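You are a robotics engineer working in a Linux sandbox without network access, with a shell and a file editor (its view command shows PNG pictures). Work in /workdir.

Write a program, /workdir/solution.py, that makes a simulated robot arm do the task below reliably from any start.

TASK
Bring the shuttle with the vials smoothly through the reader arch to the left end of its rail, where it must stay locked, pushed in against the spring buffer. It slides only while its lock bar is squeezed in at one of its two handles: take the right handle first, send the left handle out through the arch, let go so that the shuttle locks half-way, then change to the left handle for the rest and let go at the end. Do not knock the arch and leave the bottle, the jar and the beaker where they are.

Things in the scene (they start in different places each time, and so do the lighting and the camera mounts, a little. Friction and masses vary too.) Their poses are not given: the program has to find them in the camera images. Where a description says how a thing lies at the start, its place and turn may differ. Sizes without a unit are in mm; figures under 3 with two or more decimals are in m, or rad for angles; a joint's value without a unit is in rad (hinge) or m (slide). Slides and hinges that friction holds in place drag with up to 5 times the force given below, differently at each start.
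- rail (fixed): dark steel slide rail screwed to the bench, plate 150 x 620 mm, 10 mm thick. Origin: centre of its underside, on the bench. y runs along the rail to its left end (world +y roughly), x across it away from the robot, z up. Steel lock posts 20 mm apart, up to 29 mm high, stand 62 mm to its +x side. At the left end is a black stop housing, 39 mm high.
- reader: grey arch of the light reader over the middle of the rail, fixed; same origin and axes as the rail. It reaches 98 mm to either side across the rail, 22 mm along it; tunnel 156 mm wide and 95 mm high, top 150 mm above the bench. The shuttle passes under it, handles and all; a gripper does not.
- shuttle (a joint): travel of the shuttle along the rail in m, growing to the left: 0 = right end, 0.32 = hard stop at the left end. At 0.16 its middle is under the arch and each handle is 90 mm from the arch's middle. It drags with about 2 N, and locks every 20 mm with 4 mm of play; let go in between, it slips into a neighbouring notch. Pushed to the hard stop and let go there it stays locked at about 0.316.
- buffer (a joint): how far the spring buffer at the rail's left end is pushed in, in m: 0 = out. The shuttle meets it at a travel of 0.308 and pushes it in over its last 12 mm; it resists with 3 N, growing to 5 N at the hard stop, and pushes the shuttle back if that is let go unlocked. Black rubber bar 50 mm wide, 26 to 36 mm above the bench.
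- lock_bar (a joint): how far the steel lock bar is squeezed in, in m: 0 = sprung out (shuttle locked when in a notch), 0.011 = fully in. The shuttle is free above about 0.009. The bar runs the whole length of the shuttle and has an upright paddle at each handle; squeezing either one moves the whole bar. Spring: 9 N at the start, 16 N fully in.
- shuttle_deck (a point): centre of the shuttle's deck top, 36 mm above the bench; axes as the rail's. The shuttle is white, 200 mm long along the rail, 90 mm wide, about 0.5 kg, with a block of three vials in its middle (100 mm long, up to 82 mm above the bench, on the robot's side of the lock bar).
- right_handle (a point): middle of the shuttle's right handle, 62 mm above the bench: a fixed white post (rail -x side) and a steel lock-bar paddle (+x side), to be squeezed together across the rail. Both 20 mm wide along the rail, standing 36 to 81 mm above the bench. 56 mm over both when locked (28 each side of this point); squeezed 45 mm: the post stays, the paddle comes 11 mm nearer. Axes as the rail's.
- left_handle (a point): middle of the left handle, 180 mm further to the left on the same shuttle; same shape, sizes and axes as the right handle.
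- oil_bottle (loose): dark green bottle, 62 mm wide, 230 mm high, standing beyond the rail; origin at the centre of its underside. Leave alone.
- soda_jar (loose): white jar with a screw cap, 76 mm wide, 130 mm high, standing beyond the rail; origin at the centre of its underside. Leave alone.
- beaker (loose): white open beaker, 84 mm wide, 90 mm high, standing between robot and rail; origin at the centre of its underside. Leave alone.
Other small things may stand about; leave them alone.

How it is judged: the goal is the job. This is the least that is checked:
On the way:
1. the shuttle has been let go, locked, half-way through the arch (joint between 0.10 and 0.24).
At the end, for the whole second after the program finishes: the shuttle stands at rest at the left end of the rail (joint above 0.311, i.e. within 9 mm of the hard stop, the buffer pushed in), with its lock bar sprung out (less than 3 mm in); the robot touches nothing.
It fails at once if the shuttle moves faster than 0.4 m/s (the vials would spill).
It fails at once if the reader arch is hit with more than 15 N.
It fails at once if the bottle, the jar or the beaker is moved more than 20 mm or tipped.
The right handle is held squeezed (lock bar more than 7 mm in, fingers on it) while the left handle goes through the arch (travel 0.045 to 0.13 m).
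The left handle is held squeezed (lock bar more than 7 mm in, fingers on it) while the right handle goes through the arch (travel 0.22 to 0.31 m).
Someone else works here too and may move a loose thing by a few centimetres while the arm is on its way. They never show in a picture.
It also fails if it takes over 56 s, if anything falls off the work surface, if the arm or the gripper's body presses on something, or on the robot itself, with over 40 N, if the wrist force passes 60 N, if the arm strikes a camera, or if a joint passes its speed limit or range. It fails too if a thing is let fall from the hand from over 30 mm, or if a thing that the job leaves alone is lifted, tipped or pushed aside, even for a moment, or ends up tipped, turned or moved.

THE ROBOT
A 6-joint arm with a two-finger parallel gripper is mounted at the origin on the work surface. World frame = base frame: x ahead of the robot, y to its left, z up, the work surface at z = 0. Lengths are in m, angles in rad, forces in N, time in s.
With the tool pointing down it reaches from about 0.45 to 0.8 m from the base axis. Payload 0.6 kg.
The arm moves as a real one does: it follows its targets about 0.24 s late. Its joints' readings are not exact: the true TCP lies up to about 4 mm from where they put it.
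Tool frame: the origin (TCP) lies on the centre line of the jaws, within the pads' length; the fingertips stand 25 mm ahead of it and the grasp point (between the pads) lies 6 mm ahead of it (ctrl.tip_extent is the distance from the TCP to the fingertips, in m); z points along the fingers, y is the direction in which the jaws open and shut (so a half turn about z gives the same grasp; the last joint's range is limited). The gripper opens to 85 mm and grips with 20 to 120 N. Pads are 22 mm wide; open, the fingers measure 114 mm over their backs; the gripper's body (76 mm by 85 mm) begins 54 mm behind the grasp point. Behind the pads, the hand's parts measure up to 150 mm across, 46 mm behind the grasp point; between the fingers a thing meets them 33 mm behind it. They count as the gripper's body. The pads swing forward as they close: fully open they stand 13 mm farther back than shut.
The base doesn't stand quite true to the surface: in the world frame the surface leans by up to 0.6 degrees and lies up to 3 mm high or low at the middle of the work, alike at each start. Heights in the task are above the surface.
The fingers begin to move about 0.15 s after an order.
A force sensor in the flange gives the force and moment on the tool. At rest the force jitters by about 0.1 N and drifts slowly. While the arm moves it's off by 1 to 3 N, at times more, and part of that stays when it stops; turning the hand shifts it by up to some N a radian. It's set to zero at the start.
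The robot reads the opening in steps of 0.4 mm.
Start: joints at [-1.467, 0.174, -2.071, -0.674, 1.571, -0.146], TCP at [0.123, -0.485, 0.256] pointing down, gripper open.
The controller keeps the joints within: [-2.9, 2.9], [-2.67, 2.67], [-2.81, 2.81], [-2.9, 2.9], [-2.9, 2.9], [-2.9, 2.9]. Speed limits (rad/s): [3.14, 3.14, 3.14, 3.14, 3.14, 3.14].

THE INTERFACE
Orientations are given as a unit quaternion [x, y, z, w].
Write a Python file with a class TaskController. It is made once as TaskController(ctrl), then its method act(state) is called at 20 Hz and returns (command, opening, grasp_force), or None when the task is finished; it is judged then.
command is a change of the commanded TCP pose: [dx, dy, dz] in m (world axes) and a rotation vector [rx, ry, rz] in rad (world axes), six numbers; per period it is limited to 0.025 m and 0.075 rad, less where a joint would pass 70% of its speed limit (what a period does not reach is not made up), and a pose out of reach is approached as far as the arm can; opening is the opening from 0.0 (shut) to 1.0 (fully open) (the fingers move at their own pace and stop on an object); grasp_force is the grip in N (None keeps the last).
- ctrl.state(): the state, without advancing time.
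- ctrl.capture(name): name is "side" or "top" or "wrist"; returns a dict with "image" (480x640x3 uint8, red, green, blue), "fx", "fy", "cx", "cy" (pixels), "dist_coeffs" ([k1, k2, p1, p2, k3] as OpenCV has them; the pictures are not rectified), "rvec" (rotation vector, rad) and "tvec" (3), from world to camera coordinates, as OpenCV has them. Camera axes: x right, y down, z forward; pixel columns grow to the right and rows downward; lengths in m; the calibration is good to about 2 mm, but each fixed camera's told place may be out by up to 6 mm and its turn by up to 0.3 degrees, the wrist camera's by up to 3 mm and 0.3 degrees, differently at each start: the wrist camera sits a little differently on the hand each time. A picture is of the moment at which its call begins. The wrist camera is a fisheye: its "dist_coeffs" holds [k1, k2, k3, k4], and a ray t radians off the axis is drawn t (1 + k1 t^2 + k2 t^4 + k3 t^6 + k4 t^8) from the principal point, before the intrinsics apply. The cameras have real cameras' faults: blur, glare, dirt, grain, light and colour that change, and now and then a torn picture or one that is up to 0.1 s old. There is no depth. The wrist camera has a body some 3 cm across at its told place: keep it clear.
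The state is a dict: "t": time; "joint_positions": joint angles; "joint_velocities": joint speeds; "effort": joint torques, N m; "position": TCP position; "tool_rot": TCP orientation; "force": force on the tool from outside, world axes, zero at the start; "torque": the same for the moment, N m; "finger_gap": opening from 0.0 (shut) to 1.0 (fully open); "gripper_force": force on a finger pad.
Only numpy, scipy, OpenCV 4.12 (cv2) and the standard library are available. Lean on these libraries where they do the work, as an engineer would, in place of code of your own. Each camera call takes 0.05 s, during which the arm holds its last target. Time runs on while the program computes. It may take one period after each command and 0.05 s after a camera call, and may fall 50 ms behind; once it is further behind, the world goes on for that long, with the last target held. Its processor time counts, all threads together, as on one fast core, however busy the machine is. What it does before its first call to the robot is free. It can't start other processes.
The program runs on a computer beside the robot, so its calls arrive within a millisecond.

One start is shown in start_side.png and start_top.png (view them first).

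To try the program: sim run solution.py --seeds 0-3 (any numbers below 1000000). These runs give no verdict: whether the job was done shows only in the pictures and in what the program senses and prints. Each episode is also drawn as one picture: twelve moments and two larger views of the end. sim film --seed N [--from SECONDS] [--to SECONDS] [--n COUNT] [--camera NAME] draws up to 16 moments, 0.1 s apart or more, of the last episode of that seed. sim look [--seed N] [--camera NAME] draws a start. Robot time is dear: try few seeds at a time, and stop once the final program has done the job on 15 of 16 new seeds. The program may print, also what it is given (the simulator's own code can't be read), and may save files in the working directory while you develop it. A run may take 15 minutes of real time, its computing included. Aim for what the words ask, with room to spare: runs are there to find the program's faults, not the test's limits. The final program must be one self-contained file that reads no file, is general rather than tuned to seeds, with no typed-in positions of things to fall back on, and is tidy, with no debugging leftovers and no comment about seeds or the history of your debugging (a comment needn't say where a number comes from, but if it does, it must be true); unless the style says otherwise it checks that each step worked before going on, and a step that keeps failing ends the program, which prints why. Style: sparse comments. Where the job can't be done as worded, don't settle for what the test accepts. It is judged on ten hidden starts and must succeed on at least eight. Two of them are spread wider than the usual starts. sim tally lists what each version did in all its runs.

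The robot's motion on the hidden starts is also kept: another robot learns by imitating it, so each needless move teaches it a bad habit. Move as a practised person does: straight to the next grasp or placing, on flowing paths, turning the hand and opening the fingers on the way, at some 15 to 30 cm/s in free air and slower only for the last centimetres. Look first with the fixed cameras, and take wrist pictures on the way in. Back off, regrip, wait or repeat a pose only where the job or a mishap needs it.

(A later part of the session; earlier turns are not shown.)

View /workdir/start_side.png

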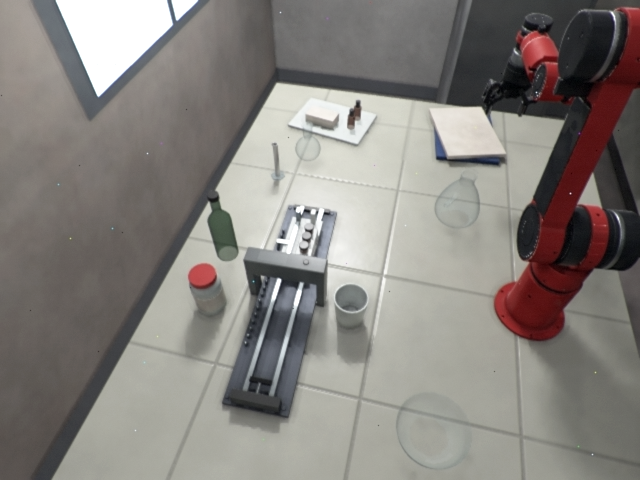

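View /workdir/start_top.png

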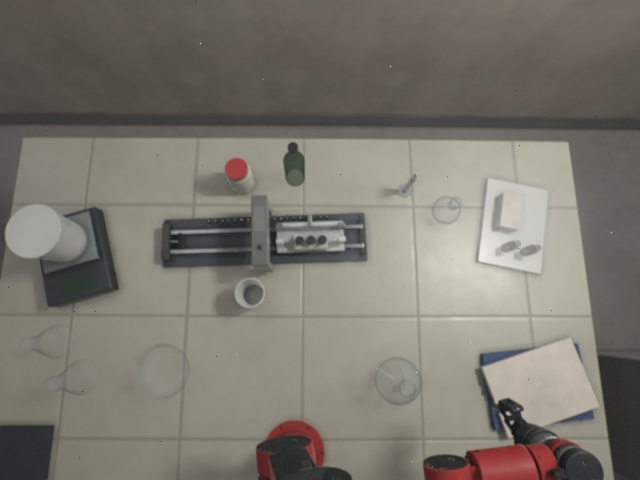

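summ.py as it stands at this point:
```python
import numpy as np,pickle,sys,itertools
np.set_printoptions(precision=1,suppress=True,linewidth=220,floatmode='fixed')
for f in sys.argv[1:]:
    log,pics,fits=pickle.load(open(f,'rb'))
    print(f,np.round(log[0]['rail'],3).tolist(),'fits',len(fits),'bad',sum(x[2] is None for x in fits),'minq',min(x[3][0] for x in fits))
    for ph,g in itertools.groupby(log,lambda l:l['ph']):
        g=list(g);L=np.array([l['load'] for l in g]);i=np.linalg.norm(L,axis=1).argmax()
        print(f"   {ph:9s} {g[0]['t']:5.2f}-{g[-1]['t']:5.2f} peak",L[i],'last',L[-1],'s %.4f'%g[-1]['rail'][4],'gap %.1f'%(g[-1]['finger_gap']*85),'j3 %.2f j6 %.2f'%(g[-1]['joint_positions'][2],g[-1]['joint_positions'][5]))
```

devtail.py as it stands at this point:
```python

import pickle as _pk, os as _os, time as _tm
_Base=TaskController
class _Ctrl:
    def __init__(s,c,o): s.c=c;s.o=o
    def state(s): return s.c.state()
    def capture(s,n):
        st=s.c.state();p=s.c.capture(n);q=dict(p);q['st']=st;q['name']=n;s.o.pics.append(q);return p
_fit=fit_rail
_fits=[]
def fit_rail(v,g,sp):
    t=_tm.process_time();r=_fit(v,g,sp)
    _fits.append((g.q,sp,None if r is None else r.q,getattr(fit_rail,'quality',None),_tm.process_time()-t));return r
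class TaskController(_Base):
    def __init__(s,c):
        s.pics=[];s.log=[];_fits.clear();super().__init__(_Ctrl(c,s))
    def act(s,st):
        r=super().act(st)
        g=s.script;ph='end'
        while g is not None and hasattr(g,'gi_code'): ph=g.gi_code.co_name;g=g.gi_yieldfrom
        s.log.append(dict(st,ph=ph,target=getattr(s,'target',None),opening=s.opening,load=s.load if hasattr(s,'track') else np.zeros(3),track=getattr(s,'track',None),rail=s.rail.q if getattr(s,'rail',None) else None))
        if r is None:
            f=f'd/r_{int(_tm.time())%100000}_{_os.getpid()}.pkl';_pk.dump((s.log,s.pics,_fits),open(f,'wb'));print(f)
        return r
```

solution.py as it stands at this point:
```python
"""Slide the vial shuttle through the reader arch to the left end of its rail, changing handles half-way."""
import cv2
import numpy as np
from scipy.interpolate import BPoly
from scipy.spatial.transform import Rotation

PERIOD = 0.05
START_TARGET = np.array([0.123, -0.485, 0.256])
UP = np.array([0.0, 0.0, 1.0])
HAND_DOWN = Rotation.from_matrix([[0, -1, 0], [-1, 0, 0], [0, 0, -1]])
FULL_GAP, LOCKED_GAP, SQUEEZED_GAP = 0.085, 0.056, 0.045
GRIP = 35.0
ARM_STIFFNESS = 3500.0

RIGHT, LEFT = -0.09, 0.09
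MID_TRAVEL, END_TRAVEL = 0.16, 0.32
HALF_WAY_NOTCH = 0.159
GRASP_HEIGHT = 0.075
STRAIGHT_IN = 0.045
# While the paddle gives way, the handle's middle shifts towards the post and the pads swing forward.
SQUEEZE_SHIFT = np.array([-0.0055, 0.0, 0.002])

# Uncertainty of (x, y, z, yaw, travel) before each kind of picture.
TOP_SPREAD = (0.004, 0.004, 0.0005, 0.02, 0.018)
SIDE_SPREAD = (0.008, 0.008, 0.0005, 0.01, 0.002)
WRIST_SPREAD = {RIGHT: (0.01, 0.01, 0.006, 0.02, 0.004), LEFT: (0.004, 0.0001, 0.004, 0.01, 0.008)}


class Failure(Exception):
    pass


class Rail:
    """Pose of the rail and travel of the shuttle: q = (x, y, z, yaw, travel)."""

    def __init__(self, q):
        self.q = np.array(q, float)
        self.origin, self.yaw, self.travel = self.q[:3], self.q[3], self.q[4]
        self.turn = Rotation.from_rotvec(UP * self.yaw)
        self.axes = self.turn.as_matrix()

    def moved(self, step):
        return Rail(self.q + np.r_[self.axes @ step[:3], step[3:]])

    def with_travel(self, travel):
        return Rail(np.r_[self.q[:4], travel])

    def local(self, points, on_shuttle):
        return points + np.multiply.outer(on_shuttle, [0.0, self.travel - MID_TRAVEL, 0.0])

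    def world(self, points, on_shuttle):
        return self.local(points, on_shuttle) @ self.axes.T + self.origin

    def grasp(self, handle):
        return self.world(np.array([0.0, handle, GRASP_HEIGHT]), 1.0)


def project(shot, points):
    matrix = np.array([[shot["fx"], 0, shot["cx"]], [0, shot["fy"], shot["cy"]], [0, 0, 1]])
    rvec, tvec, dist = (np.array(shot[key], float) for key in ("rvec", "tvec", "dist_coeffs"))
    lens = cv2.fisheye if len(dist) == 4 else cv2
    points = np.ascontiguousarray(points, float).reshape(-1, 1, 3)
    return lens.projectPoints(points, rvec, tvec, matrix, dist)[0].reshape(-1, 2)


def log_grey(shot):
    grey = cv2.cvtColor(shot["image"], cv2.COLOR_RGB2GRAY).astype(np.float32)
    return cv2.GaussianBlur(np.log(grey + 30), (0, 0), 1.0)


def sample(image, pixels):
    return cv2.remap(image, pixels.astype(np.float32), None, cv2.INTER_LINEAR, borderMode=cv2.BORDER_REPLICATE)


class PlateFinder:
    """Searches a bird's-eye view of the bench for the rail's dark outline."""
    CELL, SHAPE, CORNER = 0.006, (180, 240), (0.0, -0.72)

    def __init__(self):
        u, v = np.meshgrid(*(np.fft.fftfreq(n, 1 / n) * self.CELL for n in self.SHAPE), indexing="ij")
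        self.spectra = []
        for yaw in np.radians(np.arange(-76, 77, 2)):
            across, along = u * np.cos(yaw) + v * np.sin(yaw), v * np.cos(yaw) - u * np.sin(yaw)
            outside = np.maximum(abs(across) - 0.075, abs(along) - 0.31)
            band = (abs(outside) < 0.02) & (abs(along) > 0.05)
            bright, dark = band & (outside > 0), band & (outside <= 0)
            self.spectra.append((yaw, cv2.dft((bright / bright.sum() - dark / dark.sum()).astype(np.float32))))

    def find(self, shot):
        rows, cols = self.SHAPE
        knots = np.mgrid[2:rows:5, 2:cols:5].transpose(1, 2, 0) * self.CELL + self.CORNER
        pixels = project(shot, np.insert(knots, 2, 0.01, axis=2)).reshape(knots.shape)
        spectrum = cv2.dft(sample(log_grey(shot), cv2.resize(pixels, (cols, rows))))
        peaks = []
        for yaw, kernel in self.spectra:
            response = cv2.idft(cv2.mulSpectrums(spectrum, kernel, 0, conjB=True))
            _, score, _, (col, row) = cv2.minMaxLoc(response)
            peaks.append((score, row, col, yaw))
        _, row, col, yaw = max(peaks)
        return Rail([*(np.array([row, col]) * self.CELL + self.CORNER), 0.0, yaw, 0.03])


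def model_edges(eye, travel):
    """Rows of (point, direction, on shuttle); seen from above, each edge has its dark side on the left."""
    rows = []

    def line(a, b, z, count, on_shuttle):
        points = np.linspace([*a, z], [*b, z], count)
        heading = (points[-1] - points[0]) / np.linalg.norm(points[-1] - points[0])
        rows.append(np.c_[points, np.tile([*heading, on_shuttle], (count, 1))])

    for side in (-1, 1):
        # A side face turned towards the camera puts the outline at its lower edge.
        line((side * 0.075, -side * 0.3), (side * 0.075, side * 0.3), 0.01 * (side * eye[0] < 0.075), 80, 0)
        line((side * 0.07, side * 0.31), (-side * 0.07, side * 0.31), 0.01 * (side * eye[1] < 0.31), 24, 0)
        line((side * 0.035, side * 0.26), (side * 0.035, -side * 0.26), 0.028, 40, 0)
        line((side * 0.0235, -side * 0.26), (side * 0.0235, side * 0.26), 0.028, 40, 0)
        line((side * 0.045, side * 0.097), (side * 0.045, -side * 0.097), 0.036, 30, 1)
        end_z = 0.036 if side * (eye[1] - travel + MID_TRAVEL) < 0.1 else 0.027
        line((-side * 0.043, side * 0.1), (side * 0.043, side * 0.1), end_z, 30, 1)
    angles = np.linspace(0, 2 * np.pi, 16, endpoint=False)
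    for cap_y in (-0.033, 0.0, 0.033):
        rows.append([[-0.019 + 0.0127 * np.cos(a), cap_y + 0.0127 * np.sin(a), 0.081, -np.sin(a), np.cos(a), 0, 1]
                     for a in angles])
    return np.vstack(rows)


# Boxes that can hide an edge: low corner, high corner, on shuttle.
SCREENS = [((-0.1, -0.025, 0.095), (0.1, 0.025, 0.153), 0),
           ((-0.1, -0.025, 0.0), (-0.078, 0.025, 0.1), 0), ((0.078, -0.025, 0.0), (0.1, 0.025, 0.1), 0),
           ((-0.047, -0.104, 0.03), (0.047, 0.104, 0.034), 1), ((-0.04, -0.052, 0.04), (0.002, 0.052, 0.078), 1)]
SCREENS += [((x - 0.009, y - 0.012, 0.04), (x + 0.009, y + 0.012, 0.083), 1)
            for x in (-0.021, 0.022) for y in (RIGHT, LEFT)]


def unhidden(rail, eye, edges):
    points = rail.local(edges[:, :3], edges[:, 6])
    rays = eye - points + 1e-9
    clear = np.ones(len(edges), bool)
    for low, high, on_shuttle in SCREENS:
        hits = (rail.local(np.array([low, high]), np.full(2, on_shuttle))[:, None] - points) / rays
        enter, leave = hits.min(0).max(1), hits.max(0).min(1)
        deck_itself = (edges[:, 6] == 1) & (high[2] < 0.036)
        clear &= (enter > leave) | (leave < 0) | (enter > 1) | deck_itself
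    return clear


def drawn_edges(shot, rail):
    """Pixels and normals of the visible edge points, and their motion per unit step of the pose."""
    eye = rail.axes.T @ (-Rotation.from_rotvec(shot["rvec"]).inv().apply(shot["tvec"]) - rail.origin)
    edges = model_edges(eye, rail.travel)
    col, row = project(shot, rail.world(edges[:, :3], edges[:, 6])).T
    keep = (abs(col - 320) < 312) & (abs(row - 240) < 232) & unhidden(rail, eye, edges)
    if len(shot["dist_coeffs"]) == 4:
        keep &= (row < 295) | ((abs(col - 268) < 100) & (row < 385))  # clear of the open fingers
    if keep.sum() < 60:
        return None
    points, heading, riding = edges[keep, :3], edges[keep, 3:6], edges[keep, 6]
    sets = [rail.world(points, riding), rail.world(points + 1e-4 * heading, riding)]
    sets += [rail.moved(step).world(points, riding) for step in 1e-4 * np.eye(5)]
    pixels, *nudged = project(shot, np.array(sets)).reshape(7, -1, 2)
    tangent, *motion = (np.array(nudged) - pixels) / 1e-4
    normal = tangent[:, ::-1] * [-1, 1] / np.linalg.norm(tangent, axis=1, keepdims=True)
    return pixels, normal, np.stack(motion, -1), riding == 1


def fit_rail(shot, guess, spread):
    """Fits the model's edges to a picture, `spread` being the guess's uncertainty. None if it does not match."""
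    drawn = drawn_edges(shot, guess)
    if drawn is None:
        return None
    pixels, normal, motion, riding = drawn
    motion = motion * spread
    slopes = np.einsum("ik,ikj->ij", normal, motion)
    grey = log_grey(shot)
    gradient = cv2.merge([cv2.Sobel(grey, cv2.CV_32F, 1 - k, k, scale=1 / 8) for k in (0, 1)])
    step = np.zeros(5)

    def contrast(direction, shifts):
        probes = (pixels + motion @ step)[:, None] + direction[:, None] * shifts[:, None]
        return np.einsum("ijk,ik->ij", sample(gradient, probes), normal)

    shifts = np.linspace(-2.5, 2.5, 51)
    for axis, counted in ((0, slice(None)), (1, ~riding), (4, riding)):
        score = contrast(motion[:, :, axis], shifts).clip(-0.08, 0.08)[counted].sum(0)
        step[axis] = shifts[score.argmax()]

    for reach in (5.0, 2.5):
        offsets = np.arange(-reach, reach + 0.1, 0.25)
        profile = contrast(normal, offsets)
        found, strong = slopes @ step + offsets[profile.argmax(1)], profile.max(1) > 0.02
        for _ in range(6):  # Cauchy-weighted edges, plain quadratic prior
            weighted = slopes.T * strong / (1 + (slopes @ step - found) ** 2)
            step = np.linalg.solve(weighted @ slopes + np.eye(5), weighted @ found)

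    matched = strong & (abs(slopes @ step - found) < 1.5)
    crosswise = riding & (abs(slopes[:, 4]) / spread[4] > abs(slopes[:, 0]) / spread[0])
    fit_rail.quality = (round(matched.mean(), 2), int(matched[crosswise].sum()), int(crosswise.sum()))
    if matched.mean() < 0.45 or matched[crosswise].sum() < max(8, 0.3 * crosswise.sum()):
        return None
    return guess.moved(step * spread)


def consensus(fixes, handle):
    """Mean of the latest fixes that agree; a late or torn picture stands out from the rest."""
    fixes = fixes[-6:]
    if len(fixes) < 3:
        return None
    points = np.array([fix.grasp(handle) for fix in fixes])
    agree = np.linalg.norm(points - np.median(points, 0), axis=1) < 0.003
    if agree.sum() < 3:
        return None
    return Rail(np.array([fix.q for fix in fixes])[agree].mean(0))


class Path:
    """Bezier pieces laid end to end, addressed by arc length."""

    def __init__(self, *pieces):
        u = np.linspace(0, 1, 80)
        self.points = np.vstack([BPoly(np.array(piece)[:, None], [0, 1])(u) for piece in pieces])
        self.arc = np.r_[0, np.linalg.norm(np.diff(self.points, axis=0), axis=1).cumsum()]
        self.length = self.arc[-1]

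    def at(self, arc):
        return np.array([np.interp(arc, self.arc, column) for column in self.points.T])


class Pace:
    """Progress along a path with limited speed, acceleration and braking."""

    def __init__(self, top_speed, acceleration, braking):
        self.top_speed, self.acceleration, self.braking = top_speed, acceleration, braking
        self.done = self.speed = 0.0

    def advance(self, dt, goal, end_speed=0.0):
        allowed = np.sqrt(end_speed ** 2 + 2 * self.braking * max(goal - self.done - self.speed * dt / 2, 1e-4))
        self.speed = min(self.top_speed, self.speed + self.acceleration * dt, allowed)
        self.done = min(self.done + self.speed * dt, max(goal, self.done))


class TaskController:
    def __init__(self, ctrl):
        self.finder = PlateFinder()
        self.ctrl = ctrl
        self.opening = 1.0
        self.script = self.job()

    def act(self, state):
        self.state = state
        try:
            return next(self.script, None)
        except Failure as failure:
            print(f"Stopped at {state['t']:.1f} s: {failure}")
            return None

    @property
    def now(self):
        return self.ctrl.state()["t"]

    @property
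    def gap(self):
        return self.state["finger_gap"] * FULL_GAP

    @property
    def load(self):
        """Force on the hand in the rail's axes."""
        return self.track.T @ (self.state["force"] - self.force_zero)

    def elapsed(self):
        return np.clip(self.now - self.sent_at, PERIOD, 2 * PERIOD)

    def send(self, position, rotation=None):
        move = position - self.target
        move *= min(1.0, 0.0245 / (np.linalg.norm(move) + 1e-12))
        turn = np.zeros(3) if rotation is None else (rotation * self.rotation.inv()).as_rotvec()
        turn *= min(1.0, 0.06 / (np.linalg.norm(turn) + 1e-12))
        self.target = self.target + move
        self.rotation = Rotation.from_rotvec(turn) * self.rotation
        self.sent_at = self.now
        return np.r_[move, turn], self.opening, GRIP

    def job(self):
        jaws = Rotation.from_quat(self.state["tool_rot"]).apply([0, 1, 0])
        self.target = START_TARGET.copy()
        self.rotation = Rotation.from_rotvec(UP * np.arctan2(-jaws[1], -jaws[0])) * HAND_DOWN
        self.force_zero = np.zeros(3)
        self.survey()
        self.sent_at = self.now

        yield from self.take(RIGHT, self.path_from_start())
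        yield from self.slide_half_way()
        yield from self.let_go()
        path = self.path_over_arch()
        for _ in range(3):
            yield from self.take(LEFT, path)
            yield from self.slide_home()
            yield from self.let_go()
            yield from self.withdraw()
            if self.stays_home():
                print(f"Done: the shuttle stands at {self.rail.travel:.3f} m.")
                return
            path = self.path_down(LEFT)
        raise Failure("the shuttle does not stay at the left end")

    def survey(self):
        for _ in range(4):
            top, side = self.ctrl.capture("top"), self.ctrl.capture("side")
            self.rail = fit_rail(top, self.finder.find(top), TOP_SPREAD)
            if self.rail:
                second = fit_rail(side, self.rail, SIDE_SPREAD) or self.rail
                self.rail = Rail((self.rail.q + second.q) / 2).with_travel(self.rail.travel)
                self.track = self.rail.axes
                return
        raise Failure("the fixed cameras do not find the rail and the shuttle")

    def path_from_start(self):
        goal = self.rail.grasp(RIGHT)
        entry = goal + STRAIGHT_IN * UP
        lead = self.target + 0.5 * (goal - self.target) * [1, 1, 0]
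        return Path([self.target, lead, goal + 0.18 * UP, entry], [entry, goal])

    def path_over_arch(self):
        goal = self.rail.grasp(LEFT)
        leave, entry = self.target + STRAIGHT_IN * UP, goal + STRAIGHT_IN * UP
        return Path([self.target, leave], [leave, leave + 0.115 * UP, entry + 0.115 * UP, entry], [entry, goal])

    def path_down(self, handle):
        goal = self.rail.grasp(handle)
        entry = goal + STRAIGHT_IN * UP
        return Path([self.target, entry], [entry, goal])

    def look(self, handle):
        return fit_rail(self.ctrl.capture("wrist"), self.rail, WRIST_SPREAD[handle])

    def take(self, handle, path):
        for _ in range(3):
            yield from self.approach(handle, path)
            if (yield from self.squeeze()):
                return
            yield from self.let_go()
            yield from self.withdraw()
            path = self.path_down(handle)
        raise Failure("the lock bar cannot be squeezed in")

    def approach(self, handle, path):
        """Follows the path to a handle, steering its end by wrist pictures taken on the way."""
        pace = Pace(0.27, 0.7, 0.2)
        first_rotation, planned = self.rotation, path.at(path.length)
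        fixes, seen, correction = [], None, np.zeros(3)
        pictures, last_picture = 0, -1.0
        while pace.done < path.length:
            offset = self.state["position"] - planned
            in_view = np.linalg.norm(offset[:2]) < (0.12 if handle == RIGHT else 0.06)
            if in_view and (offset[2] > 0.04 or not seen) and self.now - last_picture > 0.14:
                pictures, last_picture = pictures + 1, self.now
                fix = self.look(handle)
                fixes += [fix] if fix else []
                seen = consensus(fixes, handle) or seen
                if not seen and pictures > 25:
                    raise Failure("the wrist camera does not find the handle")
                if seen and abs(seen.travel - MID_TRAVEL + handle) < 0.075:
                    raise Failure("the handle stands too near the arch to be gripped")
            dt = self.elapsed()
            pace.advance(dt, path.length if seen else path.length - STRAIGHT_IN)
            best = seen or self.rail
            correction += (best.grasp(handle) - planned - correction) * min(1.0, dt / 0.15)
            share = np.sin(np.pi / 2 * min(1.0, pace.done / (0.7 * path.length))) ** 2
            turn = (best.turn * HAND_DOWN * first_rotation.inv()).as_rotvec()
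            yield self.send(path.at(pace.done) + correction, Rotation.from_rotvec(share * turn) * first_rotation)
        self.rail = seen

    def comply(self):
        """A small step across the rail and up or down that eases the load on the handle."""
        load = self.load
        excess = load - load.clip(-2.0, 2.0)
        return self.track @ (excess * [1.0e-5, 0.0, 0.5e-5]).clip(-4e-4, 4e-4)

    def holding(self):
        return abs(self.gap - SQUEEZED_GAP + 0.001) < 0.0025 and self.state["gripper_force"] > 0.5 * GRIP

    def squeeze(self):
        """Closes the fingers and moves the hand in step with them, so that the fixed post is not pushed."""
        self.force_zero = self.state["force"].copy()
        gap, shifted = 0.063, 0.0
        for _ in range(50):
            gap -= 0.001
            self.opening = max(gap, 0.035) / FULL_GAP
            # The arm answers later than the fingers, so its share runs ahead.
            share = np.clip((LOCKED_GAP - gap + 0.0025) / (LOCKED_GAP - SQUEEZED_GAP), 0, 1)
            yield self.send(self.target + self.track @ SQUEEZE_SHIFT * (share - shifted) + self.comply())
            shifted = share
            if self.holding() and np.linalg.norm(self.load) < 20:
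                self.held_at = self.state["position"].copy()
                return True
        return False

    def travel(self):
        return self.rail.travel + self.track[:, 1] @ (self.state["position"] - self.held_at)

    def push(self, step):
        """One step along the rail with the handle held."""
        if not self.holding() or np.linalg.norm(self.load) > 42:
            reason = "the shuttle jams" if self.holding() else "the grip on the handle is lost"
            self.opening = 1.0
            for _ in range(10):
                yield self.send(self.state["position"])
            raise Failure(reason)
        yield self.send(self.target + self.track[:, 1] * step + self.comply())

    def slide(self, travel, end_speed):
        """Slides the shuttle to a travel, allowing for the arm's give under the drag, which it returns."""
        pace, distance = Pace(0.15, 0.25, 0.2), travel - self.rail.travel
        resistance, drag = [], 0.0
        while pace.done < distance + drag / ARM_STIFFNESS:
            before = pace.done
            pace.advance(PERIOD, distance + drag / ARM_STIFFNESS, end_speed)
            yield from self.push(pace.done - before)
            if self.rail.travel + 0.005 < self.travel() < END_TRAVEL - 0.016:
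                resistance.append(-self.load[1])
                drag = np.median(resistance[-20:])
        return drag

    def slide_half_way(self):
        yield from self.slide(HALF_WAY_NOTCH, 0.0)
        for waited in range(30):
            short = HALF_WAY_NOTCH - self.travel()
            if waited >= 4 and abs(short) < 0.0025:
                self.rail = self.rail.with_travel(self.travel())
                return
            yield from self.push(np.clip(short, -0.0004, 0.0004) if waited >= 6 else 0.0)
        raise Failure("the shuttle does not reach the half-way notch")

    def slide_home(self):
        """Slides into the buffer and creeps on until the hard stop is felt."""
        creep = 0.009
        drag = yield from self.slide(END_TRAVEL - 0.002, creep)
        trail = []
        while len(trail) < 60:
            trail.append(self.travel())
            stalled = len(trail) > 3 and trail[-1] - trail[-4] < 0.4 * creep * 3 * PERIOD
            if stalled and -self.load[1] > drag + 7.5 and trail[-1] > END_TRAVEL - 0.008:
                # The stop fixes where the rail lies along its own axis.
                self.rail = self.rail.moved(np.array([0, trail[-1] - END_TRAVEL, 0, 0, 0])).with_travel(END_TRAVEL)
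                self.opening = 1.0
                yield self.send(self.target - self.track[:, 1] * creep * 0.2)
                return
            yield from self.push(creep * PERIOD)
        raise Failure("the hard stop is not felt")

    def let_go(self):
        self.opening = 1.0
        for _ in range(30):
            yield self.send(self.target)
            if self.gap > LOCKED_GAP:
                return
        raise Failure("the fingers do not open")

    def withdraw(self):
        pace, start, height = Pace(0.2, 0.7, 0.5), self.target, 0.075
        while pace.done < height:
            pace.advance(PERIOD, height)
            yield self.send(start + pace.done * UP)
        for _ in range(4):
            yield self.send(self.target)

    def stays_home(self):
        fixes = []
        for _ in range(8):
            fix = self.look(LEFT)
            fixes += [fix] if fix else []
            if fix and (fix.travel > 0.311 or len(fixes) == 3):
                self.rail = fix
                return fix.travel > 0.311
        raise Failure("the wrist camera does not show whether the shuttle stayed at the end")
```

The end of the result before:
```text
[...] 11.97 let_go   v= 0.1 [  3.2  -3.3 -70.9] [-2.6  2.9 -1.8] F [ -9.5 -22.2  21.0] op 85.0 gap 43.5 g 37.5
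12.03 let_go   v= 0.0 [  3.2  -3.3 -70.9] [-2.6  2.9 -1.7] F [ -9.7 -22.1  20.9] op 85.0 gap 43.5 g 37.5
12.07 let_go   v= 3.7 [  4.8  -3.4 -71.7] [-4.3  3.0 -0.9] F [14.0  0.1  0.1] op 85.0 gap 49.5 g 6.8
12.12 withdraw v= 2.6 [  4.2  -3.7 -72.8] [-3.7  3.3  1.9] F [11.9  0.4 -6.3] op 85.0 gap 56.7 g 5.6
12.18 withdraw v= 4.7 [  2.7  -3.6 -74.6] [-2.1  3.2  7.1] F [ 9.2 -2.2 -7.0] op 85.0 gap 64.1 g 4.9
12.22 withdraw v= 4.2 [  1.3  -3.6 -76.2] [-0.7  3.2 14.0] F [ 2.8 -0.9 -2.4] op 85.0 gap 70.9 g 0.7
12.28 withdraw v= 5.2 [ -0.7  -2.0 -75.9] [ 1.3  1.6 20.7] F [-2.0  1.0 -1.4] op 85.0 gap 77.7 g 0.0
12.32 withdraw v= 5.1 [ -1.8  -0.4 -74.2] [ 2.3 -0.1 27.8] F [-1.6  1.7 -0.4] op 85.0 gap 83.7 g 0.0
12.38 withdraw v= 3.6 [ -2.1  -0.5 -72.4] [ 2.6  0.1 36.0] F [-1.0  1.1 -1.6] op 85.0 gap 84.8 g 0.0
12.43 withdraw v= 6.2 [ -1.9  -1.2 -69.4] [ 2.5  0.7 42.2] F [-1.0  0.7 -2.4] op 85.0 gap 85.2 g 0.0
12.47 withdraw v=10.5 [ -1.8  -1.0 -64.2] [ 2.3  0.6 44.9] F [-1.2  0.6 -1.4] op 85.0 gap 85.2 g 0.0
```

```bash
cd /workdir; python3 - <<'E'
s=open('solution.py').read()
s=s.replace("    fit_rail.quality = (round(matched.mean(), 2), int(matched[crosswise].sum()), int(crosswise.sum()))\n","")
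s=s.replace("(0.12 if handle == RIGHT else 0.06)","(0.14 if handle == RIGHT else 0.09)").replace("Pace(0.27, 0.7, 0.2)","Pace(0.27, 0.7, 0.25)")
s=s.replace('''        self.opening = 1.0
        for _ in range(30):
            yield self.send(self.target)
            if self.gap > LOCKED_GAP:
                return
        raise Failure("the fingers do not open")
''','''        self.opening = 1.0
        for _ in range(30):
            yield self.send(self.target)
            if self.gap > LOCKED_GAP:
                self.bar_followed = self.state["gripper_force"] > 2.0
                return
        raise Failure("the fingers do not open")

    def locked(self):
        """The paddle was felt following the opening finger, or the shuttle is seen to stand in a notch."""
        return self.bar_followed or abs(math.remainder(self.rail.travel, NOTCH_PITCH)) < 0.006
''').replace("import cv2\n","import math\n\nimport cv2\n",1).replace("HALF_WAY_NOTCH = 0.159","NOTCH_PITCH, HALF_WAY_NOTCH = 0.02, 0.159")
s=s.replace('''            yield from self.approach(handle, path)
''','''            yield from self.approach(handle, path)
            if handle == LEFT and not self.locked():
                raise Failure("the shuttle did not lock when it was let go")
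''').replace("if self.stays_home():","if self.stays_home() and self.locked():")
s=s.replace('''            if handle == LEFT and not self.locked():''','''            if handle == LEFT and self.rail.travel < 0.24 and not self.locked():''').replace("did not lock when it was let go","did not lock half-way")
open('solution.py','w').write(s)
E
cat > go.sh <<'E'
sed 's/^    if matched.mean() < /    fit_rail.quality = (round(matched.mean(), 2), int(matched[crosswise].sum()), int(crosswise.sum()))\n&/' solution.py | cat - devtail.py > dev.py; sim run dev.py --seeds $1 > out.txt; grep -v drawn out.txt; python3 summ.py $(grep -o 'd/r_.*pkl' out.txt)
E
sed -i "s/dict(st,ph=ph,/dict(st,ph=ph,bf=getattr(s,'bar_followed',None),/" devtail.py; sed -i "s/'gap %.1f'%/g[-1].get('bf'),'gap %.1f'%/" summ.py
bash go.sh 4-11
```

```text
seed 4: ran (15.01 s, 0.16 s of it while the program computed)
  peaks (forces smoothed over 0.04 s; joint_speed as a share of its limit): {'wrist_N': 18.32, 'joint_speed': 0.32}
  printed:
    Done: the shuttle stands at 0.315 m.
    d/r_18377_11158.pkl
seed 5: ran (14.6 s)
  peaks (forces smoothed over 0.04 s; joint_speed as a share of its limit): {'wrist_N': 20.11, 'joint_speed': 0.28}
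  printed:
    Done: the shuttle stands at 0.315 m.
    d/r_18380_11160.pkl
seed 6: ran (15.2 s)
  peaks (forces smoothed over 0.04 s; joint_speed as a share of its limit): {'wrist_N': 30.52, 'joint_speed': 0.32}
  printed:
    Done: the shuttle stands at 0.319 m.
    d/r_18380_11166.pkl
seed 7: ran (15.35 s)
  peaks (forces smoothed over 0.04 s; joint_speed as a share of its limit): {'wrist_N': 27.79, 'joint_speed': 0.31}
  printed:
    Done: the shuttle stands at 0.319 m.
    d/r_18378_11169.pkl
seed 8: ran (14.8 s, 0.05 s of it while the program computed)
  peaks (forces smoothed over 0.04 s; joint_speed as a share of its limit): {'wrist_N': 29.55, 'joint_speed': 0.34}
  printed:
    Done: the shuttle stands at 0.316 m.
    d/r_18451_14610.pkl
seed 9: ran (15.63 s, 0.18 s of it while the program computed)
  peaks (forces smoothed over 0.04 s; joint_speed as a share of its limit): {'wrist_N': 20.82, 'joint_speed': 0.18}
  printed:
    Done: the shuttle stands at 0.319 m.
    d/r_18468_14613.pkl
seed 10: ran (14.96 s, 0.06 s of it while the program computed)
  peaks (forces smoothed over 0.04 s; joint_speed as a share of its limit): {'wrist_N': 24.89, 'joint_speed': 0.3}
  printed:
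    Done: the shuttle stands at 0.319 m.
    d/r_18450_14616.pkl
seed 11: ran (15.49 s, 0.19 s of it while the program computed)
  peaks (forces smoothed over 0.04 s; joint_speed as a share of its limit): {'wrist_N': 27.47, 'joint_speed': 0.28}
  printed:
    Done: the shuttle stands at 0.319 m.
    d/r_18463_14619.pkl
8 run
d/r_18377_11158.pkl [0.446, 0.078, -0.0, 0.732, 0.039] fits 15 bad 0 minq 0.7
   approach   0.00- 3.50 peak [ 0.8 -1.5 -2.3] last [ 0.9 -1.2 -0.0] s 0.0388 None gap 85.2 j3 -1.90 j6 0.57
   squeeze    3.55- 4.65 peak [ 7.6 -2.6 -2.2] last [1.5 3.2 7.3] s 0.0396 None gap 44.2 j3 -1.91 j6 0.56
   push       4.70- 6.35 peak [0.5 3.3 8.7] last [ 2.0 -4.9  0.1] s 0.0396 None gap 43.5 j3 -2.23 j6 0.69
   let_go     6.40- 6.60 peak [ 14.2  -7.1 -12.1] last [ 14.2  -7.1 -12.1] s 0.1574 None gap 49.5 j3 -2.23 j6 0.70
   approach   6.65- 8.85 peak [ 10.6  -3.0 -10.8] last [-0.2  0.4 -0.3] s 0.1574 True gap 85.2 j3 -2.56 j6 1.00
   squeeze    8.90- 9.95 peak [-2.0  1.3 11.8] last [-2.0  1.3 11.8] s 0.1594 True gap 45.3 j3 -2.57 j6 1.00
   push      10.00-12.25 peak [-5.8  2.3 15.9] last [  2.0 -12.4   0.6] s 0.1594 True gap 43.8 j3 -2.68 j6 1.39
   slide_home 12.30-12.30 peak [  2.1 -14.0  -0.1] last [  2.1 -14.0  -0.1] s 0.3200 True gap 43.8 j3 -2.68 j6 1.39
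   let_go    12.35-12.50 peak [14.0 -8.0 -8.6] last [14.0 -8.0 -8.6] s 0.3200 True gap 49.5 j3 -2.67 j6 1.40
   withdraw  12.55-13.45 peak [10.1 -6.2 -8.7] last [-0.6 -0.0 -0.4] s 0.3200 True gap 85.2 j3 -2.64 j6 1.40
   job       13.50-13.50 peak [-1.1  0.2 -1.0] last [-1.1  0.2 -1.0] s 0.3152 True gap 85.2 j3 -2.64 j6 1.40
d/r_18380_11160.pkl [0.453, 0.002, -0.0, 0.419, 0.019] fits 16 bad 0 minq 0.69
   approach   0.00- 3.10 peak [-1.5 -0.7  2.0] last [-0.4  0.1  0.3] s 0.0192 None gap 85.2 j3 -1.93 j6 0.65
   squeeze    3.15- 4.25 peak [ 9.7 -1.5 -2.6] last [1.8 3.7 7.8] s 0.0191 None gap 44.2 j3 -1.94 j6 0.64
   push       4.30- 6.10 peak [0.5 3.5 9.1] last [ 2.9 -3.1  5.5] s 0.0191 None gap 43.5 j3 -2.27 j6 0.82
   let_go     6.15- 6.35 peak [15.3 -5.9 -9.4] last [15.3 -5.9 -9.4] s 0.1579 None gap 49.5 j3 -2.27 j6 0.82
   approach   6.40- 8.60 peak [ 11.6  -1.2 -10.5] last [0.8 1.2 0.4] s 0.1579 True gap 85.2 j3 -2.52 j6 1.17
   squeeze    8.65- 9.70 peak [-1.5  1.1 11.6] last [-1.5  1.1 11.6] s 0.1596 True gap 45.3 j3 -2.53 j6 1.16
   push       9.75-12.00 peak [-6.4  1.6 17.3] last [  4.2 -12.0   5.5] s 0.1596 True gap 43.5 j3 -2.55 j6 1.55
   slide_home 12.05-12.05 peak [  4.2 -13.0   5.6] last [  4.2 -13.0   5.6] s 0.3200 True gap 43.5 j3 -2.55 j6 1.55
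   let_go    12.10-12.25 peak [ 15.3 -12.0  -9.5] last [ 15.3 -12.0  -9.5] s 0.3200 True gap 49.5 j3 -2.55 j6 1.56
   withdraw  12.30-13.20 peak [10.1 -8.9 -9.5] last [-0.5  0.3 -1.2] s 0.3200 True gap 85.2 j3 -2.52 j6 1.56
   job       13.25-13.25 peak [-0.7  0.0 -0.5] last [-0.7  0.0 -0.5] s 0.3152 True gap 85.2 j3 -2.52 j6 1.56
d/r_18380_11166.pkl [0.651, 0.1, 0.0, -0.232, 0.018] fits 16 bad 0 minq 0.81
   approach   0.00- 3.45 peak [ 2.0 -1.0  1.9] last [ 0.9 -0.4  0.5] s 0.0179 None gap 85.2 j3 -1.83 j6 1.47
   squeeze    3.50- 4.60 peak [12.6  0.7 -4.4] last [-0.4 -0.5  7.5] s 0.0182 None gap 44.2 j3 -1.85 j6 1.47
   push       4.65- 6.60 peak [-2.0 -9.2  9.6] last [ 0.4 -7.8  6.4] s 0.0182 None gap 43.5 j3 -1.77 j6 1.70
   let_go     6.65- 6.85 peak [15.0 -3.5 -7.8] last [15.0 -3.5 -7.8] s 0.1565 None gap 49.5 j3 -1.76 j6 1.70
   approach   6.90- 9.05 peak [11.9 -4.1 -8.8] last [-0.2 -0.4  0.2] s 0.1565 True gap 85.2 j3 -1.45 j6 1.96
   squeeze    9.10-10.20 peak [11.3  3.1 -3.8] last [-1.7 -3.0  6.9] s 0.1572 True gap 44.5 j3 -1.47 j6 1.96
   push      10.25-12.60 peak [ -7.8 -17.0  15.8] last [ -7.8 -17.0  15.8] s 0.1572 True gap 43.5 j3 -0.96 j6 2.16
   slide_home 12.65-12.65 peak [ -9.5 -19.2  17.1] last [ -9.5 -19.2  17.1] s 0.3200 True gap 43.5 j3 -0.95 j6 2.16
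   let_go    12.70-12.85 peak [-12.2 -22.4  18.7] last [14.0 -1.6  1.0] s 0.3200 True gap 49.5 j3 -0.95 j6 2.16
   withdraw  12.90-13.80 peak [11.2 -1.0 -6.4] last [-0.0 -0.1  0.6] s 0.3200 True gap 85.2 j3 -0.92 j6 2.16
   job       13.85-13.85 peak [ 0.1 -0.0  0.2] last [ 0.1 -0.0  0.2] s 0.3190 True gap 85.2 j3 -0.92 j6 2.16
d/r_18378_11169.pkl [0.636, 0.1, 0.001, -0.218, 0.036] fits 16 bad 0 minq 0.76
   approach   0.00- 3.50 peak [ 0.7 -3.0  1.3] last [ 0.2 -0.7  0.1] s 0.0356 None gap 85.2 j3 -1.87 j6 1.47
   squeeze    3.55- 4.60 peak [11.1 -0.3 -3.5] last [-0.2  0.2  7.7] s 0.0387 None gap 45.3 j3 -1.89 j6 1.47
   push       4.65- 6.40 peak [-8.0  0.3 15.3] last [ 2.2 -6.9  5.5] s 0.0387 None gap 43.5 j3 -1.82 j6 1.68
   let_go     6.45- 6.65 peak [16.7 -2.9 -7.7] last [16.7 -2.9 -7.7] s 0.1566 None gap 49.5 j3 -1.82 j6 1.68
   approach   6.70- 8.90 peak [12.6 -3.2 -9.9] last [ 0.6 -0.7 -0.1] s 0.1566 True gap 85.2 j3 -1.52 j6 1.95
   squeeze    8.95-10.05 peak [ 8.9  2.3 -3.8] last [-2.7 -3.1  7.5] s 0.1584 True gap 44.5 j3 -1.54 j6 1.95
   push      10.10-12.75 peak [ -5.3 -14.1  12.7] last [ -5.3 -14.1  12.7] s 0.1584 True gap 43.8 j3 -1.06 j6 2.15
   slide_home 12.80-12.80 peak [ -7.3 -16.2  14.5] last [ -7.3 -16.2  14.5] s 0.3200 True gap 43.8 j3 -1.06 j6 2.15
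   let_go    12.85-13.00 peak [-10.2 -19.8  16.9] last [14.6 -0.3  1.0] s 0.3200 True gap 49.5 j3 -1.05 j6 2.16
   withdraw  13.05-13.95 peak [11.4 -1.2 -6.8] last [-0.4 -0.3 -0.9] s 0.3200 True gap 85.2 j3 -1.02 j6 2.16
   job       14.00-14.00 peak [-0.1  0.1 -1.0] last [-0.1  0.1 -1.0] s 0.3192 True gap 85.2 j3 -1.02 j6 2.16
d/r_18451_14610.pkl [0.595, 0.092, 0.001, -0.272, 0.018] fits 16 bad 0 minq 0.84
   approach   0.00- 3.30 peak [-2.1  1.4 -1.4] last [-1.6  1.7 -0.5] s 0.0185 None gap 85.2 j3 -2.07 j6 1.47
   squeeze    3.35- 4.45 peak [-3.7 -0.1 11.8] last [-3.7 -0.1 11.8] s 0.0183 None gap 44.5 j3 -2.09 j6 1.47
   push       4.50- 6.30 peak [-6.1 -0.2 14.0] last [ 1.3 -3.4  7.1] s 0.0183 None gap 43.5 j3 -2.00 j6 1.73
   let_go     6.35- 6.55 peak [15.4 -0.4 -8.5] last [15.4 -0.4 -8.5] s 0.1581 None gap 49.5 j3 -2.00 j6 1.73
   approach   6.60- 8.80 peak [ 10.4  -0.5 -11.5] last [-0.6  0.3  0.5] s 0.1581 True gap 85.2 j3 -1.68 j6 2.01
   squeeze    8.85- 9.95 peak [ 8.7  2.0 -2.5] last [-0.7 -2.7  7.0] s 0.1594 True gap 44.2 j3 -1.69 j6 2.01
   push      10.00-12.20 peak [ -8.2 -14.3  16.1] last [ -8.2 -14.3  16.1] s 0.1594 True gap 43.8 j3 -1.22 j6 2.21
   slide_home 12.25-12.25 peak [ -9.3 -16.9  17.7] last [ -9.3 -16.9  17.7] s 0.3200 True gap 43.8 j3 -1.22 j6 2.21
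   let_go    12.30-12.45 peak [-12.1 -20.0  20.4] last [14.7  0.1  0.7] s 0.3200 True gap 49.5 j3 -1.22 j6 2.22
   withdraw  12.50-13.40 peak [11.1 -3.6 -4.1] last [-0.1 -0.6  0.2] s 0.3200 True gap 85.2 j3 -1.19 j6 2.21
   job       13.45-13.45 peak [ 0.2 -0.4  0.5] last [ 0.2 -0.4  0.5] s 0.3163 True gap 85.2 j3 -1.19 j6 2.21
d/r_18468_14613.pkl [0.603, -0.028, -0.0, 0.367, 0.037] fits 15 bad 0 minq 0.68
   approach   0.00- 3.68 peak [0.9 0.9 2.6] last [-0.6 -0.0 -0.7] s 0.0367 None gap 85.2 j3 -1.37 j6 0.76
   squeeze    3.73- 4.83 peak [11.7 -3.5 -2.7] last [0.1 4.9 7.5] s 0.0360 None gap 44.2 j3 -1.39 j6 0.75
   push       4.88- 6.73 peak [14.3 -9.8 -4.2] last [ 4.7 -8.9 -0.8] s 0.0360 None gap 43.5 j3 -1.71 j6 0.89
   let_go     6.78- 6.98 peak [14.7 -9.9 -7.5] last [14.7 -9.9 -7.5] s 0.1565 None gap 49.2 j3 -1.72 j6 0.89
   approach   7.03- 9.18 peak [11.4 -5.9 -7.4] last [0.5 1.1 0.5] s 0.1565 True gap 85.2 j3 -2.00 j6 1.15
   squeeze    9.23-10.28 peak [11.9 -3.2 -4.5] last [-1.2  1.8 11.9] s 0.1573 True gap 45.3 j3 -2.01 j6 1.15
   push      10.33-13.03 peak [-9.0  4.3 19.8] last [  3.8 -17.6   1.7] s 0.1573 True gap 43.5 j3 -2.09 j6 1.45
   slide_home 13.08-13.08 peak [  4.1 -18.3   1.7] last [  4.1 -18.3   1.7] s 0.3200 True gap 43.5 j3 -2.09 j6 1.45
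   let_go    13.13-13.28 peak [  5.3 -20.3   0.1] last [ 14.8 -10.4  -5.7] s 0.3200 True gap 49.5 j3 -2.09 j6 1.45
   withdraw  13.33-14.23 peak [10.5 -7.2 -5.2] last [-0.7  0.1 -0.2] s 0.3200 True gap 85.2 j3 -2.07 j6 1.45
   job       14.28-14.28 peak [-0.1  0.3 -0.6] last [-0.1  0.3 -0.6] s 0.3189 True gap 85.2 j3 -2.07 j6 1.45
d/r_18450_14616.pkl [0.621, -0.02, -0.0, -0.184, 0.036] fits 16 bad 0 minq 0.8
   approach   0.00- 3.26 peak [-0.4  1.4 -2.1] last [-0.4  0.8  0.2] s 0.0362 None gap 85.2 j3 -1.75 j6 1.25
   squeeze    3.31- 4.36 peak [-4.1  2.0 11.5] last [-4.1  2.0 11.5] s 0.0367 None gap 45.3 j3 -1.77 j6 1.25
   push       4.41- 6.36 peak [-11.2   2.8  18.0] last [-0.9 -8.0  5.1] s 0.0367 None gap 43.5 j3 -1.82 j6 1.44
   let_go     6.41- 6.61 peak [16.1 -7.5 -9.8] last [16.1 -7.5 -9.8] s 0.1566 None gap 49.5 j3 -1.82 j6 1.45
   approach   6.66- 8.81 peak [ 11.7  -6.7 -11.0] last [-0.3 -0.8 -0.6] s 0.1566 True gap 85.2 j3 -1.69 j6 1.73
   squeeze    8.86- 9.86 peak [-1.5 -1.2 10.1] last [-1.5 -1.2 10.1] s 0.1581 True gap 46.3 j3 -1.71 j6 1.73
   push       9.91-12.36 peak [-12.7  -3.6  19.8] last [ -5.7 -15.8  12.9] s 0.1581 True gap 43.8 j3 -1.43 j6 1.97
   slide_home 12.41-12.41 peak [ -6.9 -17.0  14.1] last [ -6.9 -17.0  14.1] s 0.3200 True gap 43.8 j3 -1.42 j6 1.97
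   let_go    12.46-12.61 peak [ -8.8 -19.2  15.5] last [15.7 -4.2 -2.1] s 0.3200 True gap 49.5 j3 -1.42 j6 1.97
   withdraw  12.66-13.56 peak [12.6 -6.2 -8.7] last [0.6 0.0 0.5] s 0.3200 True gap 85.2 j3 -1.40 j6 1.97
   job       13.61-13.61 peak [ 0.4 -0.1  0.4] last [ 0.4 -0.1  0.4] s 0.3189 True gap 85.2 j3 -1.40 j6 1.97
d/r_18463_14619.pkl [0.606, 0.065, 0.0, -0.108, 0.037] fits 15 bad 0 minq 0.83
   approach   0.00- 3.54 peak [-0.3 -0.2  2.2] last [-0.3 -0.8  1.0] s 0.0374 None gap 85.2 j3 -1.87 j6 1.31
   squeeze    3.59- 4.69 peak [14.0  0.3 -4.2] last [1.7 1.4 5.9] s 0.0385 None gap 44.2 j3 -1.89 j6 1.31
   push       4.74- 6.79 peak [ -1.9 -11.3   9.3] last [ 3.9 -9.4  2.5] s 0.0385 None gap 43.5 j3 -1.90 j6 1.52
   let_go     6.84- 7.04 peak [15.5 -7.1 -9.4] last [15.5 -7.1 -9.4] s 0.1566 None gap 49.5 j3 -1.90 j6 1.52
   approach   7.09- 9.24 peak [11.6 -7.2 -9.0] last [ 0.0  0.3 -0.1] s 0.1566 True gap 85.2 j3 -1.73 j6 1.81
   squeeze    9.29-10.39 peak [13.3  1.8 -3.5] last [ 0.5 -1.4  6.5] s 0.1583 True gap 44.2 j3 -1.74 j6 1.81
   push      10.44-12.89 peak [ -4.4 -17.1  13.7] last [ -4.4 -17.1  13.7] s 0.1583 True gap 43.8 j3 -1.41 j6 2.04
   slide_home 12.94-12.94 peak [ -6.4 -18.7  14.8] last [ -6.4 -18.7  14.8] s 0.3200 True gap 43.8 j3 -1.40 j6 2.04
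   let_go    12.99-13.14 peak [ -8.2 -21.3  16.9] last [14.3 -6.1 -0.5] s 0.3200 True gap 49.5 j3 -1.40 j6 2.05
   withdraw  13.19-14.09 peak [12.2 -7.7 -6.8] last [-0.2 -0.1  0.7] s 0.3200 True gap 85.2 j3 -1.38 j6 2.05
   job       14.14-14.14 peak [-0.3 -0.2  0.2] last [-0.3 -0.2  0.2] s 0.3190 True gap 85.2 j3 -1.38 j6 2.05
```

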